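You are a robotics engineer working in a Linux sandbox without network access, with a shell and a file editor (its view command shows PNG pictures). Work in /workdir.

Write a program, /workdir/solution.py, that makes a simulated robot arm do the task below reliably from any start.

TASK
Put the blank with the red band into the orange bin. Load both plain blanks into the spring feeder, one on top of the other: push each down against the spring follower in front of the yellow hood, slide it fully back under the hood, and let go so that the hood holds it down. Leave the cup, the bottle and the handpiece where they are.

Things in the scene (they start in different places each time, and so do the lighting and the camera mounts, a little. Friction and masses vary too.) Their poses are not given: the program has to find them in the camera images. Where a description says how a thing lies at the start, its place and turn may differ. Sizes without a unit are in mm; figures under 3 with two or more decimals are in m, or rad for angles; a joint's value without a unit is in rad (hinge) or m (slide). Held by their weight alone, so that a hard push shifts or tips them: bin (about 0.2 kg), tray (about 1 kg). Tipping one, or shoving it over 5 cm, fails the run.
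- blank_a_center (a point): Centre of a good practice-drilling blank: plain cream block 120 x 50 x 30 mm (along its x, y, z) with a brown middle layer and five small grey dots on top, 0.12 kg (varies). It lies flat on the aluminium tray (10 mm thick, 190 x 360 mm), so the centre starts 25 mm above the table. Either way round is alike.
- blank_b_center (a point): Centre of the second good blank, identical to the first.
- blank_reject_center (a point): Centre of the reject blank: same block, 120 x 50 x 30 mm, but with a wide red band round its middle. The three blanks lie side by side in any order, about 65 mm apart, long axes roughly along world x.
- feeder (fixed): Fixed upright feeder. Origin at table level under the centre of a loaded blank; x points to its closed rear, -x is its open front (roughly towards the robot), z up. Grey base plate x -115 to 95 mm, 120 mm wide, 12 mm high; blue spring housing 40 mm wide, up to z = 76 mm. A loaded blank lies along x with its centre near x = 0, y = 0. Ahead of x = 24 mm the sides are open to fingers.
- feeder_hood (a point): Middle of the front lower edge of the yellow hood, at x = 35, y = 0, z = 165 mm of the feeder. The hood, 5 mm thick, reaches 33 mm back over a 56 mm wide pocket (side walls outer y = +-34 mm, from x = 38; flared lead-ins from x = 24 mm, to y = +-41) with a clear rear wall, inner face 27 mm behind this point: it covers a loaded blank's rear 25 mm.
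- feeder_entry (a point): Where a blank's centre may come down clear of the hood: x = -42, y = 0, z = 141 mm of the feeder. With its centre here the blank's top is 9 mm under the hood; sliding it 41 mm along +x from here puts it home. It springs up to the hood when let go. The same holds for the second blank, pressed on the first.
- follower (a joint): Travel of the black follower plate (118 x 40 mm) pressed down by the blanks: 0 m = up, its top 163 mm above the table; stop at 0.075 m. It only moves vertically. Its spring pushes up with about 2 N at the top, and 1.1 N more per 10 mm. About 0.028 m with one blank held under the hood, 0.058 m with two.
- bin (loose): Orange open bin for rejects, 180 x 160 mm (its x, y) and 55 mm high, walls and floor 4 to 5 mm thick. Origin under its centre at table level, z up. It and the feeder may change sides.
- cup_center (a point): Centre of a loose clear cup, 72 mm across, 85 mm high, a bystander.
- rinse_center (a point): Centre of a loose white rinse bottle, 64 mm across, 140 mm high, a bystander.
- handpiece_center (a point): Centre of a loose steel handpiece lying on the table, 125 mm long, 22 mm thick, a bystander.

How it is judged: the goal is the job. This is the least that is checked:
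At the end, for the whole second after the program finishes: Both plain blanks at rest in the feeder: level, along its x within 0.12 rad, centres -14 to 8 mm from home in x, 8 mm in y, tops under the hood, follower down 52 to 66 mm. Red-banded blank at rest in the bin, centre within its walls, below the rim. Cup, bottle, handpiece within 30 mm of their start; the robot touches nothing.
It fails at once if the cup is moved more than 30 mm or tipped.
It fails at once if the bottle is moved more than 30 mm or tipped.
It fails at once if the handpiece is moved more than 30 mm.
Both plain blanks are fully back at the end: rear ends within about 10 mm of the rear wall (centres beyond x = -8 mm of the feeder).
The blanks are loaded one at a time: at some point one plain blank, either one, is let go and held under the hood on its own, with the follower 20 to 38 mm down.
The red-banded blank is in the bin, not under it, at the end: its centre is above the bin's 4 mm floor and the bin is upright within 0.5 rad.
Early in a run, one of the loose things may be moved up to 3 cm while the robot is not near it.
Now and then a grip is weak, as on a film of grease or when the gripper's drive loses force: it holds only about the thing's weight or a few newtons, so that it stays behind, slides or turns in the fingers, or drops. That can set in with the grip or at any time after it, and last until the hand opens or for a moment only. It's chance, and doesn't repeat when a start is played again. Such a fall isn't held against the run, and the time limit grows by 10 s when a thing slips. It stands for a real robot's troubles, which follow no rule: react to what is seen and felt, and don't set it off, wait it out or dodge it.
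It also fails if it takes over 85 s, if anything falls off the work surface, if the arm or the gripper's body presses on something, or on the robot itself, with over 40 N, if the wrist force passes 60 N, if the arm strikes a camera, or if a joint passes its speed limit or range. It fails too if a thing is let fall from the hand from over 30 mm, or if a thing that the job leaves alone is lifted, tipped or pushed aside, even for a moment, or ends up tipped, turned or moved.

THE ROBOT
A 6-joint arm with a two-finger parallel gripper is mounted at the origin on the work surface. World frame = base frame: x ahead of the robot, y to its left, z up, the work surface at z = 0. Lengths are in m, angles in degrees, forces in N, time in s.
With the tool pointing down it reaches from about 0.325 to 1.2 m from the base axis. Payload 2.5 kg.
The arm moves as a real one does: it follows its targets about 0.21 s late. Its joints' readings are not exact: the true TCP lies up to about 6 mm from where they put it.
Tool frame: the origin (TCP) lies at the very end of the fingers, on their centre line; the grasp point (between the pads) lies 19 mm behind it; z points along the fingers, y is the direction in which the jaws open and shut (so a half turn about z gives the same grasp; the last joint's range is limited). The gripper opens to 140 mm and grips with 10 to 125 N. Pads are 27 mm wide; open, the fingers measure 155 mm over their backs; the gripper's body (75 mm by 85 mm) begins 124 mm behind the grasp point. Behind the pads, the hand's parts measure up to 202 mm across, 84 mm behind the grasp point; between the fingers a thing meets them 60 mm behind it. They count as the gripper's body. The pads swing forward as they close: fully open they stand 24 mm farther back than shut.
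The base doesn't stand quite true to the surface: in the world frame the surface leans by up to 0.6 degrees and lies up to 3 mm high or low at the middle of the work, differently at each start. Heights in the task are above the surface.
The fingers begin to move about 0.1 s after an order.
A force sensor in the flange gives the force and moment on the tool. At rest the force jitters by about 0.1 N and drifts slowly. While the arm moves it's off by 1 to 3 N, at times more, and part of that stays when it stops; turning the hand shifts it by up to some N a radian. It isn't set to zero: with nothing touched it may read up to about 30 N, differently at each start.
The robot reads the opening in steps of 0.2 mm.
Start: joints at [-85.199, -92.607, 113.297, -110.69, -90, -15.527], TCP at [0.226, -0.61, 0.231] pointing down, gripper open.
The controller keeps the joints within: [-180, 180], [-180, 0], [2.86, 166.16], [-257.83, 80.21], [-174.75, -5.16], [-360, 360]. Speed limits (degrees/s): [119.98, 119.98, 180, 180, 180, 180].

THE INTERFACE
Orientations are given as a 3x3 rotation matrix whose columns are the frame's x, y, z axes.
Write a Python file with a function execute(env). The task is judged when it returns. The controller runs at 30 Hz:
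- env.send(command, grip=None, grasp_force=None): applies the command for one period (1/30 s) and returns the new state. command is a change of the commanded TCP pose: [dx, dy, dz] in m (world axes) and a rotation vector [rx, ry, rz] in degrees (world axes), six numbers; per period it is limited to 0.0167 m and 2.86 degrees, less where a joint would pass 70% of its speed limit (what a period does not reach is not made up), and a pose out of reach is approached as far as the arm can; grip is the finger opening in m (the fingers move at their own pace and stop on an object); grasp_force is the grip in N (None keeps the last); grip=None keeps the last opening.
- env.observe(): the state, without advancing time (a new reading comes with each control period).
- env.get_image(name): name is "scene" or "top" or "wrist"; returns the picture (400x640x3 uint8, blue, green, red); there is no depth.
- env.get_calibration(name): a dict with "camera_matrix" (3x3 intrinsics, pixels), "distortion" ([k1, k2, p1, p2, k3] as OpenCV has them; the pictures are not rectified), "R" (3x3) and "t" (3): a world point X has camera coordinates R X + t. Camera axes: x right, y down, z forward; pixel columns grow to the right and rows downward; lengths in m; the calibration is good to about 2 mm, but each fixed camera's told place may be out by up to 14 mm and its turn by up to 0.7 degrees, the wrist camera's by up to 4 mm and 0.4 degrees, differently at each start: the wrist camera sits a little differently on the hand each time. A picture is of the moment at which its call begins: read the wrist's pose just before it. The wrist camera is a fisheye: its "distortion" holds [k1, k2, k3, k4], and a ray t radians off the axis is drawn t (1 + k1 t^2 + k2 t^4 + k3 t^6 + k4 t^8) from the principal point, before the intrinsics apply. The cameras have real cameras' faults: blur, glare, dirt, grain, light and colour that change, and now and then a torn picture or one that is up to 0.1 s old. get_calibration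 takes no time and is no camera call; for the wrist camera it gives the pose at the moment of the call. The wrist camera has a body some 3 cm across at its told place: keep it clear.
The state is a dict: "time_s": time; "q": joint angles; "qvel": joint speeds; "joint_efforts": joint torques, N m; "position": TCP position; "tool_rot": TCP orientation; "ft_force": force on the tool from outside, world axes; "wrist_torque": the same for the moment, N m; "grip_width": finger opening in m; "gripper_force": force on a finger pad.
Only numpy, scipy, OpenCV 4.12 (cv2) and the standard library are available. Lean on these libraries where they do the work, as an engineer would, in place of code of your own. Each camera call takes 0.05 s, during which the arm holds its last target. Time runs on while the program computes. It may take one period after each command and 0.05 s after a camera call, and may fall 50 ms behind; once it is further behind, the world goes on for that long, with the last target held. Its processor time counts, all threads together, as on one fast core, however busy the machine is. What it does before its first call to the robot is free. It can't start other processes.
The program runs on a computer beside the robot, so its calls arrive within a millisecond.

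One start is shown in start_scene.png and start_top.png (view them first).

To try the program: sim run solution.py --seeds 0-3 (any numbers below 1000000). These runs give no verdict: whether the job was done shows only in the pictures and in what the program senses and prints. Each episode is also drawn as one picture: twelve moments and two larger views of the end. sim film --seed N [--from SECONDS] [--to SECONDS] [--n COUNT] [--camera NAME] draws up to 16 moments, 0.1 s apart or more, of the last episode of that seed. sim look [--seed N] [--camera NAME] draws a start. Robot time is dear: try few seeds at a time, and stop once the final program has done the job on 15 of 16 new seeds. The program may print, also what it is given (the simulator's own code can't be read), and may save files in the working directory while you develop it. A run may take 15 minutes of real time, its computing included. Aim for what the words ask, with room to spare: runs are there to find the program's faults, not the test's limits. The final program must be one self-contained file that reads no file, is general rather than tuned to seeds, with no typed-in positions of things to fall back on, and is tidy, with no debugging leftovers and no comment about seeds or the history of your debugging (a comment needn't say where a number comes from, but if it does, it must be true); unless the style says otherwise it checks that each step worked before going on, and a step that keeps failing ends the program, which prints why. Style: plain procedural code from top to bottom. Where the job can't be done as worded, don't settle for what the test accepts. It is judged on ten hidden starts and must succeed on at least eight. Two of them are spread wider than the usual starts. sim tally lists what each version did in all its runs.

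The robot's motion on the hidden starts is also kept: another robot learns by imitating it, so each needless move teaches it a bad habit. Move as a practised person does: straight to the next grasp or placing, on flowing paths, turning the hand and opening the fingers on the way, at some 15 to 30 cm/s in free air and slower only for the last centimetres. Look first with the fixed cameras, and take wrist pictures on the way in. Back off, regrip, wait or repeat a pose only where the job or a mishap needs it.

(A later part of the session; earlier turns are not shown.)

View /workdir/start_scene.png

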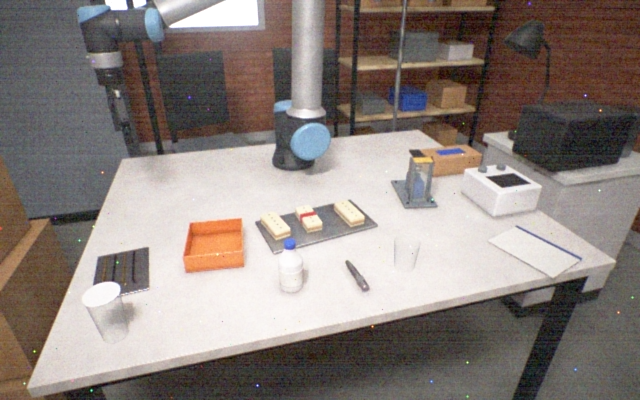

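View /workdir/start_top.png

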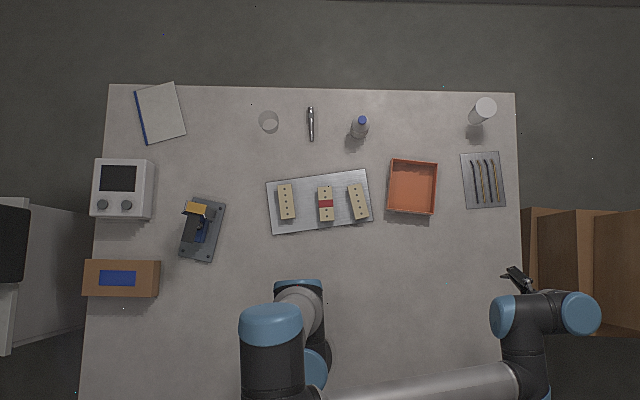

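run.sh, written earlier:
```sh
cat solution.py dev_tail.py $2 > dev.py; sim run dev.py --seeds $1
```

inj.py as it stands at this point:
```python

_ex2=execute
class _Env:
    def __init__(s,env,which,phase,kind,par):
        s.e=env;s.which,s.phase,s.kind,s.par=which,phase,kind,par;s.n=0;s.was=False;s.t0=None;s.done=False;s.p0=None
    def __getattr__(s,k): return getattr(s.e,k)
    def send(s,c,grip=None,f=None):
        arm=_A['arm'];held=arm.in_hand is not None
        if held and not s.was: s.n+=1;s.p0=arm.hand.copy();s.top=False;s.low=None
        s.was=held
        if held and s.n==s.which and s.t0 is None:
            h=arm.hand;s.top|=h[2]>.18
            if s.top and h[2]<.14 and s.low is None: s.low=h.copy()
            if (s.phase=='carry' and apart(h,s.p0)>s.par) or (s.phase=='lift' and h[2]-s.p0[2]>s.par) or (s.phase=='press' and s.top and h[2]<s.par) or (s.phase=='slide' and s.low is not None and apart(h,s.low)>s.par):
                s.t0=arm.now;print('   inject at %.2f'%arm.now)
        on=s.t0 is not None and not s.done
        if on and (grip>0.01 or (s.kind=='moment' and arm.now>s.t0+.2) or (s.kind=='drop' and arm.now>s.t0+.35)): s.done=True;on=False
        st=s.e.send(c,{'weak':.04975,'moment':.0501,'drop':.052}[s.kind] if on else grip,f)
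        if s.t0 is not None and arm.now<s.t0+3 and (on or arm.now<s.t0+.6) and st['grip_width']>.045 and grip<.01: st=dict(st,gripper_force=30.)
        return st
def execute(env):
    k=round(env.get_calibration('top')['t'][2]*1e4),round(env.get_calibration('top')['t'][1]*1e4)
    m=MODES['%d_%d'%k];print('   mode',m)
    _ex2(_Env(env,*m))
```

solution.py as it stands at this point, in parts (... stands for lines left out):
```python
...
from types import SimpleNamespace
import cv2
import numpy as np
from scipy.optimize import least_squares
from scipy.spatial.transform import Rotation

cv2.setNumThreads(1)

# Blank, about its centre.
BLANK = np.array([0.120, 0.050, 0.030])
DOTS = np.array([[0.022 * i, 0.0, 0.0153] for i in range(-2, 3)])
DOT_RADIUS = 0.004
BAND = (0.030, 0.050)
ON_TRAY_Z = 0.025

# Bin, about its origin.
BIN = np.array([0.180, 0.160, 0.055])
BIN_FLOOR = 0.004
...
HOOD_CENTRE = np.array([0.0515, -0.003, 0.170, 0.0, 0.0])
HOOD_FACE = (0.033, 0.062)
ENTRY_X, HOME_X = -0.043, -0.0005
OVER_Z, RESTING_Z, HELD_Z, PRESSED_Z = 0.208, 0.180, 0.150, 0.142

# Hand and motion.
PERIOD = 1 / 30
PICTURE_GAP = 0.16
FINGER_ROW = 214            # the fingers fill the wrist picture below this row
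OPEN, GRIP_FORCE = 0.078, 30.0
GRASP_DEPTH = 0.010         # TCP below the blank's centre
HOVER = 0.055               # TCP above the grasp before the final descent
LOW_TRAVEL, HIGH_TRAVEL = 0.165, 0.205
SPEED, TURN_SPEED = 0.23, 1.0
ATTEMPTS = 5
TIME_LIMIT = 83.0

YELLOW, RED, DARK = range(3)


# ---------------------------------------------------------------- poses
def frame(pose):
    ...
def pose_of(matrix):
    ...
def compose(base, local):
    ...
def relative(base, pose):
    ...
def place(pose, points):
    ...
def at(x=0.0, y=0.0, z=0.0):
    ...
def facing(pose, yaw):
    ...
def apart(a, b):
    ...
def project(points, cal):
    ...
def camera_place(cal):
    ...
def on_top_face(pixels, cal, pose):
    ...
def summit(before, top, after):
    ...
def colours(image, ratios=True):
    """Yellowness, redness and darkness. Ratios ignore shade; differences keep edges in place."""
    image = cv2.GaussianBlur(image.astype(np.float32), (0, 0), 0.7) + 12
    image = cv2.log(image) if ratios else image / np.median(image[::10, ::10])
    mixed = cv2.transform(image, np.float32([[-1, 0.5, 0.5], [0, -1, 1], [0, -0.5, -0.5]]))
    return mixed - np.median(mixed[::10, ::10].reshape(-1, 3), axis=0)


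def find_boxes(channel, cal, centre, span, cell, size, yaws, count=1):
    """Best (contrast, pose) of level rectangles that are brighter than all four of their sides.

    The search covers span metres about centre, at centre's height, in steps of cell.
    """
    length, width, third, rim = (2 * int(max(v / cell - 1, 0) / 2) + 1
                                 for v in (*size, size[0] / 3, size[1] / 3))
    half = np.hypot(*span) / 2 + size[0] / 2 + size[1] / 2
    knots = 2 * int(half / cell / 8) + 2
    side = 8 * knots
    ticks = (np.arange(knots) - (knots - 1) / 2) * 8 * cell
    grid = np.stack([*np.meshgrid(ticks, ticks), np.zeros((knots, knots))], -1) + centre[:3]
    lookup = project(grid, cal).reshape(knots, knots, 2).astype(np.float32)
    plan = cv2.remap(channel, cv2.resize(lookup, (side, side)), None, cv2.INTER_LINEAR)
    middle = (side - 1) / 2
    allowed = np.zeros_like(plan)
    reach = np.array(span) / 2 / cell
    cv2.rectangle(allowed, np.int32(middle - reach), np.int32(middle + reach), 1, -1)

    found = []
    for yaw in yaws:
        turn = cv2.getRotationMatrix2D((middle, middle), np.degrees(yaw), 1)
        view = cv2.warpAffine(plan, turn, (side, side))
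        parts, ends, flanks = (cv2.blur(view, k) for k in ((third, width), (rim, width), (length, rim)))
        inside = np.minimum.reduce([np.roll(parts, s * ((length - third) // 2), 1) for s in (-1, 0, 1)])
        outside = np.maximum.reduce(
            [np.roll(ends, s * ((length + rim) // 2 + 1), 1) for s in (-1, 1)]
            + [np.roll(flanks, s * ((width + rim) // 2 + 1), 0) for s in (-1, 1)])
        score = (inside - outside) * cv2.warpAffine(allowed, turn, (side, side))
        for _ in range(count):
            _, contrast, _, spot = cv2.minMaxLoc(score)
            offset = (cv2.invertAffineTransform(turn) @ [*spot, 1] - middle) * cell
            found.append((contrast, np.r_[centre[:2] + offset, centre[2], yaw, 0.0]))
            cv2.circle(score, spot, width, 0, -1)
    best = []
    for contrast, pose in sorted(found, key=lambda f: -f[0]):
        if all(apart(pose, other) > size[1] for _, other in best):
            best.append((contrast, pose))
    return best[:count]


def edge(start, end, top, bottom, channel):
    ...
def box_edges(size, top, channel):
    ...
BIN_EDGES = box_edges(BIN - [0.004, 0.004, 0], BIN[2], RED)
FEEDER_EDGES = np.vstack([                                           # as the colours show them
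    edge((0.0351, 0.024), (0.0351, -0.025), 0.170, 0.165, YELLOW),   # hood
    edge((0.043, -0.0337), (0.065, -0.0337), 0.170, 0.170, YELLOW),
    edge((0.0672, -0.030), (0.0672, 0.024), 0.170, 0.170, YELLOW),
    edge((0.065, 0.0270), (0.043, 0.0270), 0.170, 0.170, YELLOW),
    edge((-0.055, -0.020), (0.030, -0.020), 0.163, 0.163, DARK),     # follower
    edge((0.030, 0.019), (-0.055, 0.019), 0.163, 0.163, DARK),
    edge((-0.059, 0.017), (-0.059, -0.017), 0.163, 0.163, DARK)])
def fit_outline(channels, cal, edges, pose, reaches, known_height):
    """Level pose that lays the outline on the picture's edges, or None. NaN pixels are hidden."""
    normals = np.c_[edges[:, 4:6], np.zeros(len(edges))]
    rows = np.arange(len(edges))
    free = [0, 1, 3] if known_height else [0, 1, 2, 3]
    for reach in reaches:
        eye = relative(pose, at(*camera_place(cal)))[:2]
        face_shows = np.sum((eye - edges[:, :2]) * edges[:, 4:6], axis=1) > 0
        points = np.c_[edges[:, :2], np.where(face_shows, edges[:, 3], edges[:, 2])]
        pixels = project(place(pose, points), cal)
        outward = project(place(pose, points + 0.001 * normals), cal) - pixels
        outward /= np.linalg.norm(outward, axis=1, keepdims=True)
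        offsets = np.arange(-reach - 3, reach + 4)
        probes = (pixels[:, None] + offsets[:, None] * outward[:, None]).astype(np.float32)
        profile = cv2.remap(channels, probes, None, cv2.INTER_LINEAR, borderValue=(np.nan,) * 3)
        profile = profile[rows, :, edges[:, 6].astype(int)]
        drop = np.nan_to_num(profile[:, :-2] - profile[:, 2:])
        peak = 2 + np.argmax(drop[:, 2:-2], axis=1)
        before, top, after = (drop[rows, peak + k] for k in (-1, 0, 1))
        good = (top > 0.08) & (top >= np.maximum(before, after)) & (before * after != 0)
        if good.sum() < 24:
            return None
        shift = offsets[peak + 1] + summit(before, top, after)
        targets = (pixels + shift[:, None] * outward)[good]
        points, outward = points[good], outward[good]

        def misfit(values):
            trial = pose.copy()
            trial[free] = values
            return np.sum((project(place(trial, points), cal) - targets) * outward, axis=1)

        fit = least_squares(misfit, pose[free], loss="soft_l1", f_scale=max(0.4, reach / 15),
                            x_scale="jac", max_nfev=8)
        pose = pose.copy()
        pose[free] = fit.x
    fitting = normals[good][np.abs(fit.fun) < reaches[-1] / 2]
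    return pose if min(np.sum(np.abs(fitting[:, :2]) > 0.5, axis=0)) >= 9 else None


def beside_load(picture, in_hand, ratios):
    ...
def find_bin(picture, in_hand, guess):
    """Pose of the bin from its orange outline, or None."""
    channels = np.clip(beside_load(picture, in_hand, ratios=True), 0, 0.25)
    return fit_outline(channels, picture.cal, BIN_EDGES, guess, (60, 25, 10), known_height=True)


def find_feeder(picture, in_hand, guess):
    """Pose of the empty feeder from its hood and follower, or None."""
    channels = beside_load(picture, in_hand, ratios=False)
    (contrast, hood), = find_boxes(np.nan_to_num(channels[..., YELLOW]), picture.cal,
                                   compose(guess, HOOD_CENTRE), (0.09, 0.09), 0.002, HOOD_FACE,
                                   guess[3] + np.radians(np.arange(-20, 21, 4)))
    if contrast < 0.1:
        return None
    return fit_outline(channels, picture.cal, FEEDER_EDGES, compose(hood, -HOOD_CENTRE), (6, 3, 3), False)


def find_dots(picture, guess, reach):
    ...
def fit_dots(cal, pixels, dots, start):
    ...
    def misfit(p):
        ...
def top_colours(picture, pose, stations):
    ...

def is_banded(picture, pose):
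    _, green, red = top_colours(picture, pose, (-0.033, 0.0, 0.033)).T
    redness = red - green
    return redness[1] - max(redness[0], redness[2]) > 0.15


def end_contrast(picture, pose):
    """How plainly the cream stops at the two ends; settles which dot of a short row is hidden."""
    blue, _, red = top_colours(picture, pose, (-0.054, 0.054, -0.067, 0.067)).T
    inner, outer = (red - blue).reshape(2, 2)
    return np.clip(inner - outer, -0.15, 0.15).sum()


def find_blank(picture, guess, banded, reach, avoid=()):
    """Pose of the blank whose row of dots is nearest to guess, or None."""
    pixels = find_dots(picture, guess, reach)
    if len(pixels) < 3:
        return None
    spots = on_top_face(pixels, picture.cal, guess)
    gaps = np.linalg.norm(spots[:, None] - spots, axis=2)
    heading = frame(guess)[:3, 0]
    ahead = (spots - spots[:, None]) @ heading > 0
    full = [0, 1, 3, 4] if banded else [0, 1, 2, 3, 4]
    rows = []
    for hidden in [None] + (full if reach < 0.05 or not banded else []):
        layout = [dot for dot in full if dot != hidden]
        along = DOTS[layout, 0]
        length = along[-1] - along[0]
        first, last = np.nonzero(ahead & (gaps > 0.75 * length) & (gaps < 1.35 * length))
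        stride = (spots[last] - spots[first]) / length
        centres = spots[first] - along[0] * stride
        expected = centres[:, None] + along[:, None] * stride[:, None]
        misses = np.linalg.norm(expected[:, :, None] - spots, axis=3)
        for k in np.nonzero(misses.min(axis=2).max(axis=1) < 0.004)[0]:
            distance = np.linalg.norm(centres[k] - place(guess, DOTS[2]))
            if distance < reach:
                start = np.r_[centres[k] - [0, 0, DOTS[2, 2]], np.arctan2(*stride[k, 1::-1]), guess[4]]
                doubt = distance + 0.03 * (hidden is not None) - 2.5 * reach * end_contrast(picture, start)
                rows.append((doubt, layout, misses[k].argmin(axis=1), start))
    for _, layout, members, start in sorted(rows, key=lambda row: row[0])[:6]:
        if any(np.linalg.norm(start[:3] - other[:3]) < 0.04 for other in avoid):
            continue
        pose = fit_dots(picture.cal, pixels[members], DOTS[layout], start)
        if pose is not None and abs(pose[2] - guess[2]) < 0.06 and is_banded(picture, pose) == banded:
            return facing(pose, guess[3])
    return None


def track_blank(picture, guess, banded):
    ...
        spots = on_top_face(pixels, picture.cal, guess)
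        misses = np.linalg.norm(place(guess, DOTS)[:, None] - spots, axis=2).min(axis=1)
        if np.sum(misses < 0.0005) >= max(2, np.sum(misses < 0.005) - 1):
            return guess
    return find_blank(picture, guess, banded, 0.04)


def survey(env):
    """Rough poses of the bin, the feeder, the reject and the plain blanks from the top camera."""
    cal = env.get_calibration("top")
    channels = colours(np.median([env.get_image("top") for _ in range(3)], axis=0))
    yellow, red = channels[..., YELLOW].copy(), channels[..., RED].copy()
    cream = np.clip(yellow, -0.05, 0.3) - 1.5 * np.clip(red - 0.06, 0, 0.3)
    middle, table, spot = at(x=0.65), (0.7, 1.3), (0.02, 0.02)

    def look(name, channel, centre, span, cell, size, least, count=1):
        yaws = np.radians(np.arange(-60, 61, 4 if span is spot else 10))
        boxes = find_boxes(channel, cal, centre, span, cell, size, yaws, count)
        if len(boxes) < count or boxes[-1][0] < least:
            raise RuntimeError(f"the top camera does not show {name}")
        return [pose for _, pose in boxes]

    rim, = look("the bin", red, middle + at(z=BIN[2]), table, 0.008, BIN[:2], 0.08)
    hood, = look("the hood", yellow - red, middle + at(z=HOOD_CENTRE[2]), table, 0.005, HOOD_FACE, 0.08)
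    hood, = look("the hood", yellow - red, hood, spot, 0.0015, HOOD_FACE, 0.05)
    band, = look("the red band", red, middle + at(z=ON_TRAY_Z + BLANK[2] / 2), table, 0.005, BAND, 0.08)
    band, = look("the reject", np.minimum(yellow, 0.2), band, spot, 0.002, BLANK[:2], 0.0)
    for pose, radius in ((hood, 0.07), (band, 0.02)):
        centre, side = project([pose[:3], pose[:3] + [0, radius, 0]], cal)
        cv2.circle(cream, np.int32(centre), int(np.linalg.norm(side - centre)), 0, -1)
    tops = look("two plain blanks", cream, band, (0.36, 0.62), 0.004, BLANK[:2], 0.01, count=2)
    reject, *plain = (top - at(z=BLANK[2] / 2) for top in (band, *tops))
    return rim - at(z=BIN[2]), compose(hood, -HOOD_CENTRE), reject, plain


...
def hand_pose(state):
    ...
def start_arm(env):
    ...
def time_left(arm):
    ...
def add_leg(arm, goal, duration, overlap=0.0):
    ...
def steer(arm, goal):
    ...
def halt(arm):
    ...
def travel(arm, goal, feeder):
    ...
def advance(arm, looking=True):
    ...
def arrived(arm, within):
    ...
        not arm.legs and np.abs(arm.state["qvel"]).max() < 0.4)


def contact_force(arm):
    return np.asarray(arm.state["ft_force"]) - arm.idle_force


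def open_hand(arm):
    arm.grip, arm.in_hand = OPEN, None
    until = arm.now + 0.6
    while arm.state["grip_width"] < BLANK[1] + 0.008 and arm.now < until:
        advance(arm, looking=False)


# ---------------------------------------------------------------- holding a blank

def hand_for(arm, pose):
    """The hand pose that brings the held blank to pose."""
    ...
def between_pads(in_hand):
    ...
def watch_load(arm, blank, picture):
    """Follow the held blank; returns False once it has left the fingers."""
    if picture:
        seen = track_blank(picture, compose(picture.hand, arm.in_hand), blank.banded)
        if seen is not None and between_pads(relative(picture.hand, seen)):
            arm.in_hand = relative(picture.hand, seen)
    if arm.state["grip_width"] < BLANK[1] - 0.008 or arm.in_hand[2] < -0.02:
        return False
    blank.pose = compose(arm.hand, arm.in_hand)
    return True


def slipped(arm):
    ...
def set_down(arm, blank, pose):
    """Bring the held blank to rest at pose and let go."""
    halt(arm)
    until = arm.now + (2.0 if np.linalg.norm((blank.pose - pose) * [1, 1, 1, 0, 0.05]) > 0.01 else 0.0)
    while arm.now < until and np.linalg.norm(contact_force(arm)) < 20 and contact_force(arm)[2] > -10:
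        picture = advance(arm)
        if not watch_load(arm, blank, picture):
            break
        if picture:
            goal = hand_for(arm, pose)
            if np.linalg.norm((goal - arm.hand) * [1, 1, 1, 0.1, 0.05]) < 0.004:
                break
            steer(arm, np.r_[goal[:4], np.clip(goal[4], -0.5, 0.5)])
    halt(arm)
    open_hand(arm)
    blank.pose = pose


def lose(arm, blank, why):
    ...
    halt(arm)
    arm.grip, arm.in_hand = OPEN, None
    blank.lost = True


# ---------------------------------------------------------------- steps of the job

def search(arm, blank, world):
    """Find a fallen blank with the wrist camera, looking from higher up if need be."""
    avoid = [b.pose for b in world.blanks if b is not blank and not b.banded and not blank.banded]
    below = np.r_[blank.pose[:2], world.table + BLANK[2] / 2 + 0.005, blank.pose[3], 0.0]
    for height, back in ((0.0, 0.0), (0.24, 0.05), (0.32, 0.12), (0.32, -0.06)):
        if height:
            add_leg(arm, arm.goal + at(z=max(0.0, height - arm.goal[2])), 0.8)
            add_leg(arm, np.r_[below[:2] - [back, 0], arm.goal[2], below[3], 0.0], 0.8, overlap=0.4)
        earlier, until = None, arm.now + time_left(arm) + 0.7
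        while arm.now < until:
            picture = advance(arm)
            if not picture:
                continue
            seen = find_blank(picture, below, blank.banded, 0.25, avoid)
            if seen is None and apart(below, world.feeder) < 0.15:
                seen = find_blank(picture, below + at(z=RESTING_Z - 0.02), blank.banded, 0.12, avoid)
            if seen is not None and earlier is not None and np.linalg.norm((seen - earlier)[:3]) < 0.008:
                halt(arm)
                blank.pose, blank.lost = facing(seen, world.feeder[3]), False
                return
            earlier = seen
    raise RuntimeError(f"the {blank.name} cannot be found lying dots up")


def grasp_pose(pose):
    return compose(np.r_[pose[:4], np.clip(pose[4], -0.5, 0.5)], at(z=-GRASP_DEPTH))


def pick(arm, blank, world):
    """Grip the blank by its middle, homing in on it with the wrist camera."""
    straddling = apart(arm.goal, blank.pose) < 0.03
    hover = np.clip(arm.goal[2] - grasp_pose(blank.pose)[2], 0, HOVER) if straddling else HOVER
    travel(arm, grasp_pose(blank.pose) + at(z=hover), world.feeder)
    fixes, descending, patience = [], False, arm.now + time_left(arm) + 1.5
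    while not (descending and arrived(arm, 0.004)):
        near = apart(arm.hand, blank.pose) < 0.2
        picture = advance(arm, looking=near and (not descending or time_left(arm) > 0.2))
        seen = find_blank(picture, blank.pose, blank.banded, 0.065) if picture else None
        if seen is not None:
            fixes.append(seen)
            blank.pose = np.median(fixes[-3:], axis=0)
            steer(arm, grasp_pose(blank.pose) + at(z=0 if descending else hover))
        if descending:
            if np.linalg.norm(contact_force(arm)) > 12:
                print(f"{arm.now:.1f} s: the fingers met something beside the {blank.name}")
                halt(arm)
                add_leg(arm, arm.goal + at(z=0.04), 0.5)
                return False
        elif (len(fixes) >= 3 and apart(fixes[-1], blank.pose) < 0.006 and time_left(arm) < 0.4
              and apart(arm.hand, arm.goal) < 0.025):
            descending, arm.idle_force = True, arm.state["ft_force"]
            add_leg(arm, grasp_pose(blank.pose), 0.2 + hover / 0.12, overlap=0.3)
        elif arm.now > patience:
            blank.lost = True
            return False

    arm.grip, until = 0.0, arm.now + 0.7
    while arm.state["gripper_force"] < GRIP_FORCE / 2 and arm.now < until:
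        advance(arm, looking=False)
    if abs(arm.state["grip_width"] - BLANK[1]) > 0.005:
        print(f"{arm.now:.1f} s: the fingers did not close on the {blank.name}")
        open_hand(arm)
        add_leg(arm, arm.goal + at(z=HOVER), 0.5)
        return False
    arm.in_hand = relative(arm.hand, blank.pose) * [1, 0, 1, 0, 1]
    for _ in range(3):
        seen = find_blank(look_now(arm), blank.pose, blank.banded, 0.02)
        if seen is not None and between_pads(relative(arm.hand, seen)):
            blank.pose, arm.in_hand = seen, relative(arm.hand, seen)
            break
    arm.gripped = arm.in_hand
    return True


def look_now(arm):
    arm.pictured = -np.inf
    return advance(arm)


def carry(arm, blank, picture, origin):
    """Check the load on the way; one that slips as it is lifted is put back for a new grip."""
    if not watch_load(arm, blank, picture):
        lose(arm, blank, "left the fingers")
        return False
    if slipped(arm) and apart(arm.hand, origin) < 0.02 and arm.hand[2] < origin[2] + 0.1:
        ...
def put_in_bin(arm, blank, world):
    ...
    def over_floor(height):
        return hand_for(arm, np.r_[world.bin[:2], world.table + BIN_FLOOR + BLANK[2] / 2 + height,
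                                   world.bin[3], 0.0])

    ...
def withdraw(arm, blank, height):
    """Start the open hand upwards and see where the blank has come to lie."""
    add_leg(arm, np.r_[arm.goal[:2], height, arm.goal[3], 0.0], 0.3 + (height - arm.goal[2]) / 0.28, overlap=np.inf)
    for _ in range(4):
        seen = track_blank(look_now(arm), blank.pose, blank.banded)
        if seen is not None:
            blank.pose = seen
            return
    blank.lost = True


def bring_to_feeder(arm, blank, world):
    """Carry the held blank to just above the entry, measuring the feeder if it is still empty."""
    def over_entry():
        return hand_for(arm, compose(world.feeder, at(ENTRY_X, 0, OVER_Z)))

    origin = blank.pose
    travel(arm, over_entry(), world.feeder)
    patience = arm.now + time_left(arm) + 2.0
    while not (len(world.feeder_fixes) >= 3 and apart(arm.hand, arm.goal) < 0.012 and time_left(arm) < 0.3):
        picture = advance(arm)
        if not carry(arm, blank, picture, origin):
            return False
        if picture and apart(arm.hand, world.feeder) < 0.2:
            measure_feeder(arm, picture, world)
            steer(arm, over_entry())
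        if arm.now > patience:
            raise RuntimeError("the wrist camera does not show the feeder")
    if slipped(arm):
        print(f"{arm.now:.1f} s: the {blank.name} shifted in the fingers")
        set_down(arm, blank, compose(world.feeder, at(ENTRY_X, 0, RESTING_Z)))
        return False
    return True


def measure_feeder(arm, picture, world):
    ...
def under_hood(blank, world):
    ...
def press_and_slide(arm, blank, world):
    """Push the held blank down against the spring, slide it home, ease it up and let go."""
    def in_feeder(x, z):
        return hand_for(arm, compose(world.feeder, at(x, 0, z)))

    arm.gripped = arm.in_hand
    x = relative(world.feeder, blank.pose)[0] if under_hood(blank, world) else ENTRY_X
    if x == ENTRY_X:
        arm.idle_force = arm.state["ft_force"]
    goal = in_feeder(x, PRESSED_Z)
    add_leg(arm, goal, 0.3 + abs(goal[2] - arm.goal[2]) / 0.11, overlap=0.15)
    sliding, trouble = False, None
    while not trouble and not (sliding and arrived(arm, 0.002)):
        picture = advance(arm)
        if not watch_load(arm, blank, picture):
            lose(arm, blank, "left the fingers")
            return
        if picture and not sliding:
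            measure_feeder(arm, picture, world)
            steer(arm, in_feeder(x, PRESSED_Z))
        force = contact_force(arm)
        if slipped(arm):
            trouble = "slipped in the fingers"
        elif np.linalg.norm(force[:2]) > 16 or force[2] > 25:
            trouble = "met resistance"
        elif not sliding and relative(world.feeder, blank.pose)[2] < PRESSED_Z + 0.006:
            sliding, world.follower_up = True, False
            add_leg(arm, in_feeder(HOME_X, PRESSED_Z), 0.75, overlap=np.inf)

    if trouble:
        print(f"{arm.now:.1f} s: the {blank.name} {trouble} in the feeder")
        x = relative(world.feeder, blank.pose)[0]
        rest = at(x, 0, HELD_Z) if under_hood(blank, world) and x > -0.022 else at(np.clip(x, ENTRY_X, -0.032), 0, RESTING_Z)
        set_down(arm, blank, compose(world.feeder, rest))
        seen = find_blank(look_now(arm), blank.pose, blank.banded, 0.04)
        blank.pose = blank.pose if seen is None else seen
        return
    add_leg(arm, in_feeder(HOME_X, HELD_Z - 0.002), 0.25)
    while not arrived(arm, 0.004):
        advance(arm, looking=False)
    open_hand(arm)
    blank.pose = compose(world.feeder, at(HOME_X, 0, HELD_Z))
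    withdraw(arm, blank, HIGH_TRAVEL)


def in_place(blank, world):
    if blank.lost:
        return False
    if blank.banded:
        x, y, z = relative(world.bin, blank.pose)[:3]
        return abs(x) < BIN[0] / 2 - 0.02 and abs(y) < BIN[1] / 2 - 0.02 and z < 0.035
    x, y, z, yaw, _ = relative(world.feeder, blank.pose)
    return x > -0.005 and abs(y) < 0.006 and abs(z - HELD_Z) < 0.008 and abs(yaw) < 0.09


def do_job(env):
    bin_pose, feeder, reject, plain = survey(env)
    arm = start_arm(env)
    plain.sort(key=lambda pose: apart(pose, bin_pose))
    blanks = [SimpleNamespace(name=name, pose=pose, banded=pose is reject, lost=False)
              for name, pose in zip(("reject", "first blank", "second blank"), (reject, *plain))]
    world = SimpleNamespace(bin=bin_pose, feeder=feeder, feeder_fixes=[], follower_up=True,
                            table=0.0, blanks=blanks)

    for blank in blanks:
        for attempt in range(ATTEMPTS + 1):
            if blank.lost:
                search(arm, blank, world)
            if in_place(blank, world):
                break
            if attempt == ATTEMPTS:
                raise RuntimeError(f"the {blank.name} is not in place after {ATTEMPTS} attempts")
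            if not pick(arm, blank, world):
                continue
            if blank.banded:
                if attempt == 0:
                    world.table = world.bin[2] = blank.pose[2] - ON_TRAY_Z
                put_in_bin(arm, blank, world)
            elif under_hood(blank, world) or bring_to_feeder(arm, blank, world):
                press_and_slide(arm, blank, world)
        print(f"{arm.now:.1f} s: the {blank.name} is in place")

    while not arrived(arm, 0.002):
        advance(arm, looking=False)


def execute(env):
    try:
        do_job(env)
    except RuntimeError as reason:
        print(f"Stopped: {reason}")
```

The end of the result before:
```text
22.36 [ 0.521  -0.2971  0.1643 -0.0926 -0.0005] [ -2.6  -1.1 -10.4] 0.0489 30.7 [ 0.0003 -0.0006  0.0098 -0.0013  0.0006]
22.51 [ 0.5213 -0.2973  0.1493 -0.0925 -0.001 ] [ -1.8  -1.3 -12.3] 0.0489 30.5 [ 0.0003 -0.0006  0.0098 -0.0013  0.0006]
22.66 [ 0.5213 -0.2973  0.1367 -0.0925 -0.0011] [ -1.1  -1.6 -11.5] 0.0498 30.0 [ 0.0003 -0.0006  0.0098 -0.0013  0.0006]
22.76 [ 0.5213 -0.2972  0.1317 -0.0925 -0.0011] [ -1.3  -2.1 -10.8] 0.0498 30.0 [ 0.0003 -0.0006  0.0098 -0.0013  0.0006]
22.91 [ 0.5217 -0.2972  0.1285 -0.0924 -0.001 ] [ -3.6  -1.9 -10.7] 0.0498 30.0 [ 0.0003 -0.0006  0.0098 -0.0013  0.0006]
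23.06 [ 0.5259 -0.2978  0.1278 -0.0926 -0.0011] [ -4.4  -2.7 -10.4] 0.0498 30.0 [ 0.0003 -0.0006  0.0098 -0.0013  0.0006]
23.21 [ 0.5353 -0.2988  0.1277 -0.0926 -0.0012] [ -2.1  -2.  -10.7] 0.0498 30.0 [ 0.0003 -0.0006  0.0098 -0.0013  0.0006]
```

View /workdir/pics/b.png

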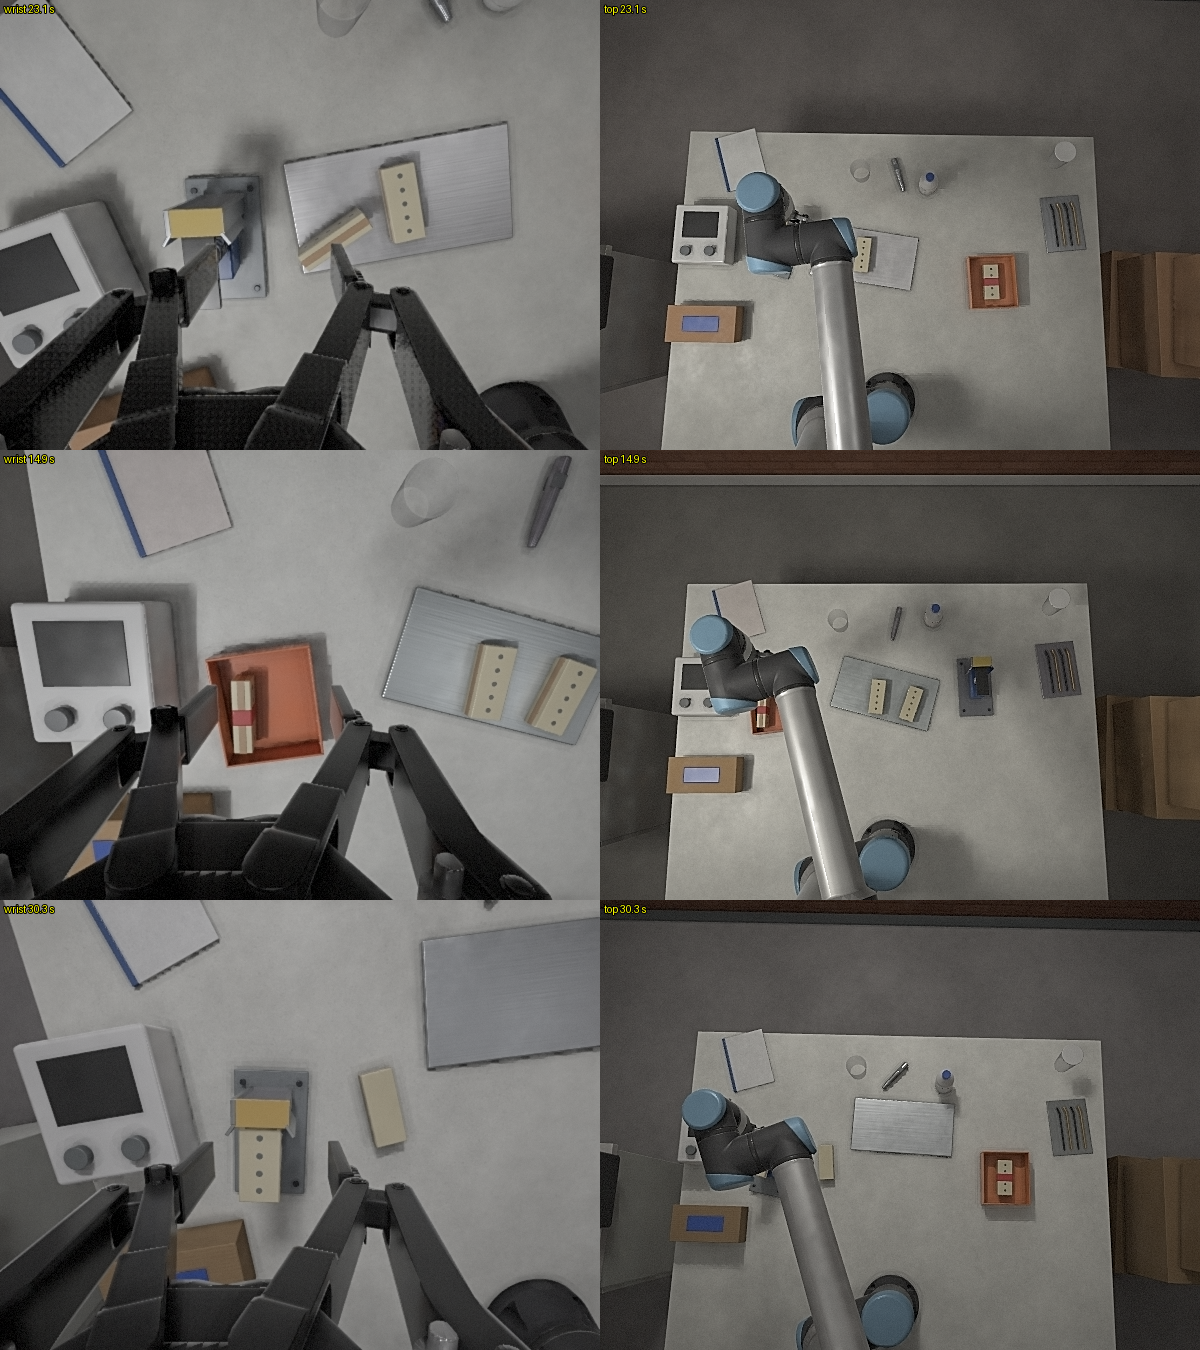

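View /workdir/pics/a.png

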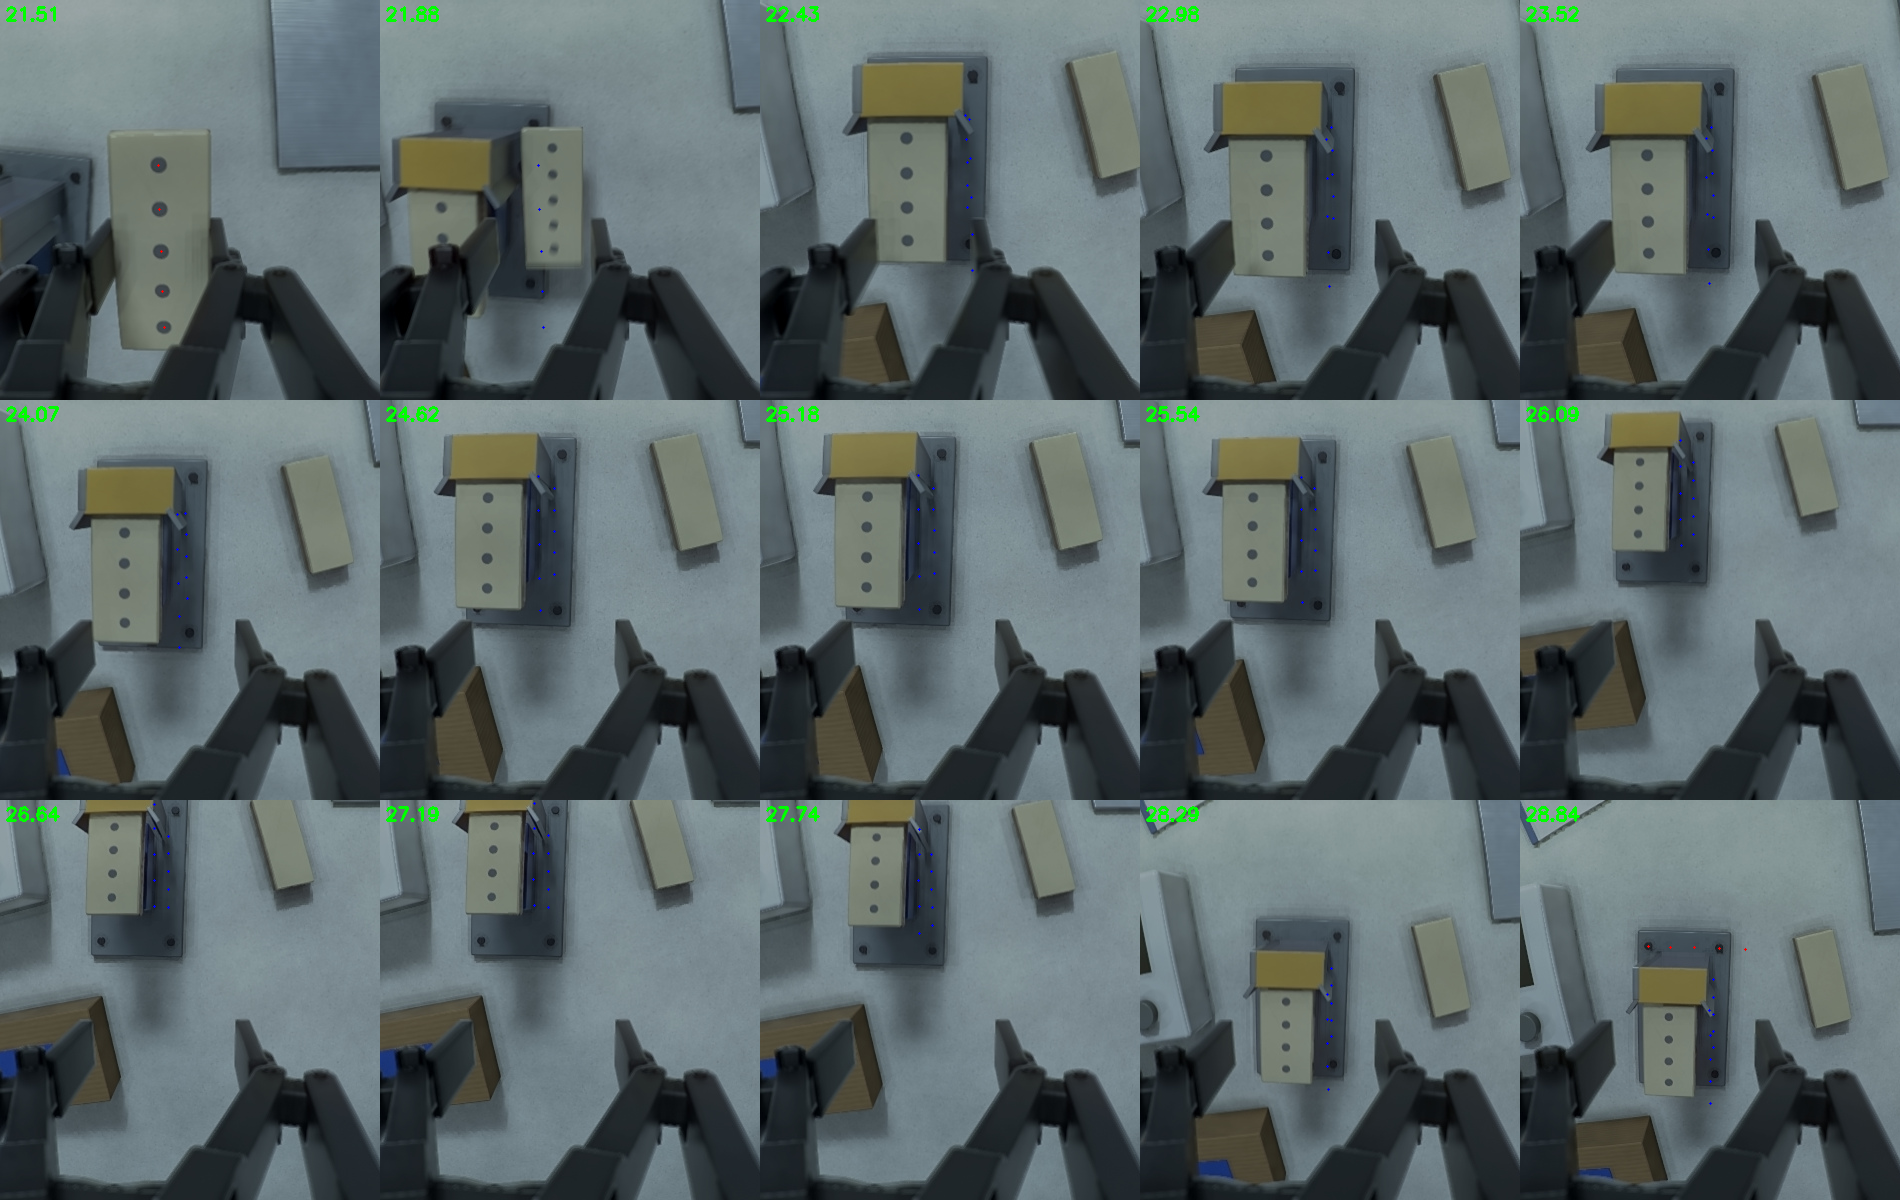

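```bash
cd /workdir; cp solution.py v1.py; python3 - <<'E'
exec(open('ed.py').read())
rep("DOTS = np.array(","ON_SIDE = BLANK[[0, 2, 1]]\nDOTS = np.array(")
rep("ATTEMPTS = 5","ATTEMPTS = 8")
rep("def find_boxes(channel, cal, centre, span, cell, size, yaws, count=1):","""def creaminess(channels):
    return np.clip(channels[..., YELLOW], -0.05, 0.3) - 1.5 * np.clip(channels[..., RED] - 0.06, 0, 0.3)


def find_boxes(channel, cal, centre, span, cell, size, yaws, count=1, thirds=(-1, 0, 1)):""")
rep("""    The search covers span metres about centre, at centre's height, in steps of cell.
""","""    The search covers span metres about centre, at centre's height, in steps of cell.
    Each of the given thirds of the rectangle's length has to be bright.
""")
rep("// 2), 1) for s in (-1, 0, 1)])","// 2), 1) for s in thirds])")
rep("    cream = np.clip(yellow, -0.05, 0.3) - 1.5 * np.clip(red - 0.06, 0, 0.3)\n","    cream = creaminess(channels)\n")
rep('''"""Level pose that lays the outline on the picture's edges, or None. NaN pixels are hidden."""''',
'''"""Level pose that lays the outline on the picture's edges (or None), and how many samples fit.

    Edges are sought within each of reaches pixels in turn. NaN pixels are hidden.
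    """''')
rep("        if good.sum() < 24:\n            return None","        if good.sum() < 24:\n            return None, 0")
rep("    return pose if min(np.sum(np.abs(fitting[:, :2]) > 0.5, axis=0)) >= 9 else None",
"    pinned = min(np.sum(np.abs(fitting[:, :2]) > 0.5, axis=0)) >= 9\n    return (pose, len(fitting)) if pinned else (None, 0)")
rep("(60, 25, 10), known_height=True)","(60, 25, 10), known_height=True)[0]")
rep("    return fit_outline(channels, picture.cal, FEEDER_EDGES, compose(hood, -HOOD_CENTRE), (6, 3, 3), False)",
"    guess = compose(hood, -HOOD_CENTRE)\n    return fit_outline(channels, picture.cal, FEEDER_EDGES, guess, (6, 3, 3), known_height=False)[0]")
rep("def survey(env):",'''def fit_dotless(picture, guess, size):
    """Pose and support of a fallen blank that shows no dots, from its cream outline."""
    channels = np.dstack([2 * creaminess(colours(picture.image))] * 3)
    edges = box_edges(size, size[2] / 2, YELLOW)
    pose, _ = fit_outline(channels, picture.cal, edges, guess, (20, 10), known_height=True)
    if pose is None:
        return None, 0
    return fit_outline(channels, picture.cal, edges, pose, (6, 4), known_height=False)


def find_dotless(picture, centre, banded, table):
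    """(pose, size) of a blank that lies upside down or on its side near centre, or (None, None)."""
    tops = find_boxes(creaminess(colours(picture.image)), picture.cal, np.r_[centre[:2], table + 0.04, 0, 0],
                      (0.4, 0.4), 0.005, BLANK[:2], np.radians(np.arange(-90, 90, 12)), count=3,
                      thirds=(-1, 1) if banded else (-1, 0, 1))
    best = (45, None, None)
    for contrast, top in tops:
        if contrast < 0.03 or find_blank(picture, top - at(z=BLANK[2] / 2), False, 0.03) is not None:
            continue
        for size in (BLANK, ON_SIDE):
            pose, support = fit_dotless(picture, np.r_[top[:2], table + 0.005 + size[2] / 2, top[3:]], size)
            if (support > best[0] and -0.012 < pose[2] - size[2] / 2 - table < 0.022
                    and is_banded(picture, pose) == banded):
                best = (support, pose, size)
    return best[1:]


def sight(picture, blank, reach):
    """Pose of a blank that lies about where it was last known, or None."""
    if blank.dotted:
        return find_blank(picture, blank.pose, blank.banded, reach)
    return fit_dotless(picture, blank.pose, blank.size)[0]


def survey(env):''')
rep("def end_contrast(",'''def is_cream(picture, pose):
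    """Whether the top of a blank at pose is yellowish, or else burnt out by glare."""
    logs = top_colours(picture, pose, (-0.033, 0.033))
    table = np.log(np.median(picture.image[::10, ::10].reshape(-1, 3), axis=0) + 12)
    blue, green, red = (logs - table).T
    return bool(np.any((red - blue > 0.04) | (green > -0.03)))


def end_contrast(''')
rep("""        if pose is not None and abs(pose[2] - guess[2]) < 0.06 and is_banded(picture, pose) == banded:
""","""        if (pose is not None and abs(pose[2] - guess[2]) < 0.06
                and is_cream(picture, pose) and is_banded(picture, pose) == banded):
""")
rep("def open_hand(arm):\n    arm.grip, arm.in_hand = OPEN, None\n    until = arm.now + 0.6\n    while arm.state[\"grip_width\"] < BLANK[1] + 0.008 and arm.now < until:\n        advance(arm, looking=False)\n",
'''def settle(arm, within):
    while not arrived(arm, within):
        advance(arm, looking=False)


def look_now(arm):
    arm.pictured = -np.inf
    return advance(arm)


def close_hand(arm, width):
    """Grip; returns whether the fingers stopped on something of the given width."""
    arm.grip, until = 0.0, arm.now + 0.7
    while arm.state["gripper_force"] < GRIP_FORCE / 2 and arm.now < until:
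        advance(arm, looking=False)
    return abs(arm.state["grip_width"] - width) < 0.005


def open_hand(arm, opening=OPEN):
    """Open the fingers, returning as soon as they are clear of what they held."""
    arm.grip, arm.in_hand, until = opening, None, arm.now + 0.6
    while arm.state["grip_width"] < max(opening - 0.02, BLANK[0] + 0.012 if opening > OPEN else 0) and arm.now < until:
        advance(arm, looking=False)
''')
rep("""def open_hand(arm, opening=OPEN):""","def open_hand(arm, opening=OPEN, clear=BLANK[1] + 0.008):")
rep("max(opening - 0.02, BLANK[0] + 0.012 if opening > OPEN else 0)","clear")
between("def look_now(arm):\n    arm.pictured = -np.inf\n    return advance(arm)\n\n\ndef carry","def carry","")
rep("""    while not arrived(arm, 0.004):
        advance(arm, looking=False)
""","    settle(arm, 0.004)\n")
rep("""    while not arrived(arm, 0.002):
        advance(arm, looking=False)
""","    settle(arm, 0.002)\n")
between("    arm.grip, until = 0.0, arm.now + 0.7\n    while arm.state[\"gripper_force\"] < GRIP_FORCE / 2 and arm.now < until:\n        advance(arm, looking=False)\n    if abs","        print(","    if not close_hand(arm, blank.size[1]):\n")
rep("    for _ in range(3):\n        seen = find_blank(look_now","    for _ in range(3 if blank.dotted else 0):\n        seen = find_blank(look_now")
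rep("find_blank(picture, blank.pose, blank.banded, 0.065) if picture","sight(picture, blank, 0.065) if picture")
rep("    if picture:\n        seen = track_blank","    if picture and blank.dotted:\n        seen = track_blank")
rep('arm.state["grip_width"] < BLANK[1] - 0.008','arm.state["grip_width"] < blank.size[1] - 0.008')
rep("BIN_FLOOR + BLANK[2] / 2 + height","BIN_FLOOR + blank.size[2] / 2 + height")
rep("seen = track_blank(look_now(arm), blank.pose, blank.banded)","seen = sight(look_now(arm), blank, 0.04)")
rep("and z < 0.035","and z < 0.045")
between("def search(","def grasp_pose",'''def search(arm, blank, world):
    """Find a stray blank with the wrist camera, looking from higher up if need be."""
    avoid = [b.pose for b in world.blanks if b is not blank and not b.banded and not blank.banded]
    below = np.r_[blank.pose[:2], world.table + BLANK[2] / 2 + 0.005, blank.pose[3], 0.0]
    views = [None] + [np.r_[below[0] - back, below[1], height, below[3], 0.0]
                      for back, height in ((0.05, 0.24), (0.12, 0.32), (-0.06, 0.32))]
    for view in views:
        if view is not None:
            travel(arm, view, world.feeder)
        earlier, until = None, arm.now + time_left(arm) + 0.7
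        while arm.now < until:
            picture = advance(arm)
            if not picture:
                continue
            seen, size = find_blank(picture, below, blank.banded, 0.25, avoid), BLANK
            if seen is None and apart(below, world.feeder) < 0.15:
                seen = find_blank(picture, below + at(z=RESTING_Z - 0.02), blank.banded, 0.12, avoid)
            dotted = seen is not None
            if not dotted and not arm.legs:
                seen, size = find_dotless(picture, below, blank.banded, world.table)
            if seen is not None and earlier is not None and np.linalg.norm((seen - earlier)[:3]) < 0.008:
                halt(arm)
                blank.pose = facing(seen, world.feeder[3])
                blank.size, blank.dotted, blank.lost = size, dotted, False
                return
            earlier = seen
    raise RuntimeError(f"the {blank.name} cannot be found")


''')
rep("def bring_to_feeder(",'''def put_on_tray(arm, blank, world):
    """Lay a fallen blank on the tray's free end, where there is room to turn it over."""
    origin, rest = blank.pose, world.free_spot + at(z=(blank.size[2] - BLANK[2]) / 2 + 0.003)
    travel(arm, hand_for(arm, rest + at(z=0.04)), world.feeder)
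    add_leg(arm, hand_for(arm, rest), 0.7, overlap=0.2)
    while not arrived(arm, 0.002):
        if not carry(arm, blank, advance(arm, looking=False), origin):
            return
    open_hand(arm)
    withdraw(arm, blank, LOW_TRAVEL)


def quarter_turn(arm, blank, world):
    """Take the blank by its ends with the hand leaning one way; lay it down leaning the other."""
    def hold(height, lean):
        centre = np.r_[blank.pose[:2], floor + height, blank.pose[3] + np.pi / 2, lean * np.pi / 4]
        return compose(centre, at(z=-END_GRASP_DEPTH))

    floor = world.free_spot[2] - BLANK[2] / 2
    before, after = blank.size[2] / 2, blank.size[1] / 2
    arm.grip = WIDE_OPEN
    add_leg(arm, hold(before + 0.08, -1), 1.8, overlap=0.2)
    add_leg(arm, hold(before, -1), 0.9, overlap=0.1)
    settle(arm, 0.002)
    if close_hand(arm, BLANK[0]):
        add_leg(arm, hold(0.045, -1), 0.4)
        add_leg(arm, hold(0.045, 1), 1.8, overlap=0.2)
        add_leg(arm, hold(after + 0.002, 1), 0.6, overlap=0.2)
        settle(arm, 0.002)
    open_hand(arm, WIDE_OPEN, clear=BLANK[0] + 0.012)
    add_leg(arm, arm.goal + at(z=0.07), 0.6)
    add_leg(arm, np.r_[blank.pose[:2], LOW_TRAVEL, blank.pose[3], 0.0], 1.8, overlap=0.2)
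    settle(arm, 0.01)
    arm.grip, blank.lost = OPEN, True


def bring_to_feeder(''')
rep("OPEN, GRIP_FORCE = 0.078, 30.0","OPEN, WIDE_OPEN, GRIP_FORCE = 0.078, 0.140, 30.0")
rep("HOVER = 0.055 ","END_GRASP_DEPTH = 0.018     # the same across the blank's length, where the pads stand farther back\nHOVER = 0.055 ")
between("def do_job","def execute",'''def do_job(env):
    bin_pose, feeder, reject, plain = survey(env)
    arm = start_arm(env)
    plain.sort(key=lambda pose: apart(pose, bin_pose))
    blanks = [SimpleNamespace(name=name, pose=pose, size=BLANK, banded=pose is reject, dotted=True, lost=False)
              for name, pose in zip(("reject", "first blank", "second blank"), (reject, *plain))]
    world = SimpleNamespace(bin=bin_pose, feeder=feeder, feeder_fixes=[], follower_up=True,
                            table=0.0, free_spot=feeder, blanks=blanks)

    for blank in blanks:
        untouched = True
        for attempt in range(ATTEMPTS + 1):
            if blank.lost:
                search(arm, blank, world)
            if in_place(blank, world):
                break
            if attempt == ATTEMPTS:
                raise RuntimeError(f"the {blank.name} is not in place after {ATTEMPTS} attempts")
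            wrong_way_up = not blank.dotted and not blank.banded
            if wrong_way_up and apart(blank.pose, world.free_spot) < 0.02:
                quarter_turn(arm, blank, world)
                continue
            if not pick(arm, blank, world):
                continue
            if untouched:
                note_tray(blank, world)
                untouched = False
            if blank.banded:
                put_in_bin(arm, blank, world)
            elif wrong_way_up:
                put_on_tray(arm, blank, world)
            elif under_hood(blank, world) or bring_to_feeder(arm, blank, world):
                press_and_slide(arm, blank, world)
        print(f"{arm.now:.1f} s: the {blank.name} is in place")

    settle(arm, 0.002)


''')
rep("def in_place(",'''def note_tray(blank, world):
    """Learn the table's height and the freest spot on the tray from a blank gripped where it lay."""
    if blank.banded:
        world.table = world.bin[2] = blank.pose[2] - ON_TRAY_Z
    if apart(blank.pose, world.feeder) > apart(world.free_spot, world.feeder):
        world.free_spot = blank.pose


def in_place(''')
save()
E
sed -i "s/'weak':.04975/'weak':.04993/" inj.py; sh run.sh 0-5,7,8 "modes.py inj.py" | grep -v drawn
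```

```text
seed 0: ran (26.5 s, 0.45 s of it while the program computed)
  peaks (forces smoothed over 0.04 s; joint_speed as a share of its limit): {'wrist_N': 14.57, 'joint_speed': 0.36}
  printed:
       mode (2, 'carry', 'drop', 0.15)
    9.4 s: the reject is in place
       inject at 14.28
    14.8 s: the first blank left the fingers
    Stopped: the first blank cannot be found
       key 16740_6001 held misses 2 / 34
seed 1: ran (28.87 s, 0.19 s of it while the program computed)
  peaks (forces smoothed over 0.04 s; joint_speed as a share of its limit): {'wrist_N': 13.05, 'joint_speed': 0.34}
  printed:
       mode (2, 'press', 'weak', 0.165)
    8.3 s: the reject is in place
       inject at 14.97
    15.3 s: the first blank slipped in the fingers in the feeder
       seated mm [-42.6  -0.  179.8  -0.5  -0. ] grip [-0.1  2.9  9.1  3.2  0.4] feeder [ 0.5883  0.3538 -0.0028 -0.1304  0.    ] table -0.0005 8
       seated mm [ -0.2   0.1 151.9  -0.2  -0. ] grip [-0.   2.9 10.   0.5  0.1] feeder [ 0.5883  0.3538 -0.0028 -0.1304  0.    ] table -0.0005 8
    20.1 s: the first blank is in place
       seated mm [ -0.2   0.1 151.9   0.7  -0. ] grip [ 0.7  3.   9.1 -0.1  0.4] feeder [ 0.5883  0.3538 -0.0028 -0.1304  0.    ] table -0.0005 8
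    26.7 s: the second blank is in place
       key 16501_5939 held misses 0 / 78
seed 2: ran (26.47 s, 0.17 s of it while the program computed)
  peaks (forces smoothed over 0.04 s; joint_speed as a share of its limit): {'wrist_N': 12.68, 'joint_speed': 0.34}
  printed:
       mode (3, 'press', 'weak', 0.15)
    8.1 s: the reject is in place
       seated mm [ -0.6  -0.4 149.    3.   -0. ] grip [ 0.2 -0.6  9.  -1.1  0.6] feeder [ 0.5641 -0.3018 -0.005  -0.0928  0.    ] table -0.0047 8
    16.4 s: the first blank is in place
       inject at 22.65
       seated mm [ -0.8  -0.4 149.    2.7  -0. ] grip [ 0.2 -0.6  9.4 -1.5  0.6] feeder [ 0.5641 -0.3018 -0.005  -0.0928  0.    ] table -0.0047 8
    24.3 s: the second blank is in place
       key 16544_5992 held misses 0 / 71
seed 3: ran (26.59 s, 0.16 s of it while the program computed)
  peaks (forces smoothed over 0.04 s; joint_speed as a share of its limit): {'wrist_N': 12.24, 'joint_speed': 0.32}
  printed:
       mode (3, 'slide', 'weak', 0.008)
    7.5 s: the reject is in place
       seated mm [ -0.1   0.1 149.8  -4.7  -0. ] grip [-0.   0.3  8.6  1.9  0.6] feeder [ 0.5162  0.4031 -0.002  -0.3006  0.    ] table -0.0048 8
    15.9 s: the first blank is in place
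       inject at 21.75
    22.0 s: the second blank slipped in the fingers in the feeder
       seated mm [-10.9   0.5 148.2  -0.8  -0. ] grip [0.2 0.3 8.4 1.3 0.6] feeder [ 0.5162  0.4031 -0.002  -0.3006  0.    ] table -0.0048 8
       seated mm [  0.3   0.1 150.1  -2.5  -0. ] grip [-0.   0.4  9.4 -0.1  0.3] feeder [ 0.5162  0.4031 -0.002  -0.3006  0.    ] table -0.0048 8
    24.4 s: the second blank is in place
       key 16922_5747 held misses 0 / 65
seed 4: ran (25.32 s, 0.12 s of it while the program computed)
  peaks (forces smoothed over 0.04 s; joint_speed as a share of its limit): {'wrist_N': 9.34, 'joint_speed': 0.28}
  printed:
       mode (2, 'slide', 'weak', 0.022)
    7.8 s: the reject is in place
       inject at 15.30
       seated mm [ -2.5  -0.2 152.5   3.9  -0. ] grip [ 0.3  0.4  8.4 -0.4  0.6] feeder [ 0.5049  0.2949 -0.004   0.1266  0.    ] table -0.002 8
    15.8 s: the first blank is in place
       seated mm [ -0.1  -0.1 152.2   3.4  -0. ] grip [ 0.2  0.4  8.4 -0.7  0.5] feeder [ 0.5049  0.2949 -0.004   0.1266  0.    ] table -0.002 8
    23.1 s: the second blank is in place
       key 16717_6069 held misses 0 / 68
seed 5: stopped at 10.41 s: the force at the wrist passed 60 N (10.41 s, 0.06 s of it while the program computed)
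  peaks (forces smoothed over 0.04 s; joint_speed as a share of its limit): {'wrist_N': 67.91, 'joint_speed': 0.33}
  printed:
       mode (1, 'carry', 'drop', 0.12)
       inject at 6.41
    7.0 s: the reject left the fingers
       key 16788_5915 held misses 2 / 11
seed 7: ran (55.04 s, 0.44 s of it while the program computed)
  peaks (forces smoothed over 0.04 s; joint_speed as a share of its limit): {'wrist_N': 12.37, 'joint_speed': 0.52}
  printed:
       mode (3, 'carry', 'drop', 0.2)
    7.8 s: the reject is in place
       seated mm [  0.1  -0.1 150.8  -3.3  -0. ] grip [-0.3  1.3  8.7  5.6  0.3] feeder [ 0.4604  0.425   0.0025 -0.1975  0.    ] table -0.0005 9
    16.7 s: the first blank is in place
       inject at 21.62
    22.2 s: the second blank left the fingers
       seated mm [ -0.3   0.1 150.9  -2.1  -0. ] grip [0.2 1.2 8.7 4.6 0.6] feeder [ 0.4604  0.425   0.0025 -0.1975  0.    ] table -0.0005 9
    52.8 s: the second blank is in place
       key 16471_6077 held misses 2 / 88
seed 8: ran (25.65 s, 0.13 s of it while the program computed)
  peaks (forces smoothed over 0.04 s; joint_speed as a share of its limit): {'wrist_N': 12.46, 'joint_speed': 0.36}
  printed:
       mode (3, 'slide', 'weak', 0.022)
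    7.7 s: the reject is in place
       seated mm [ -0.6  -0.5 149.5   1.5  -0. ] grip [ 0.4  1.4  8.9 -5.   0.7] feeder [ 0.5354 -0.3361 -0.0009  0.2444  0.    ] table -0.0011 8
    16.0 s: the first blank is in place
       inject at 22.69
       seated mm [ -0.8  -0.5 149.6   2.6  -0. ] grip [ 0.8  1.5 10.3 -4.9  0.7] feeder [ 0.5354 -0.3361 -0.0009  0.2444  0.    ] table -0.0011 8
    23.5 s: the second blank is in place
       key 16881_5993 held misses 0 / 69
8 run
```

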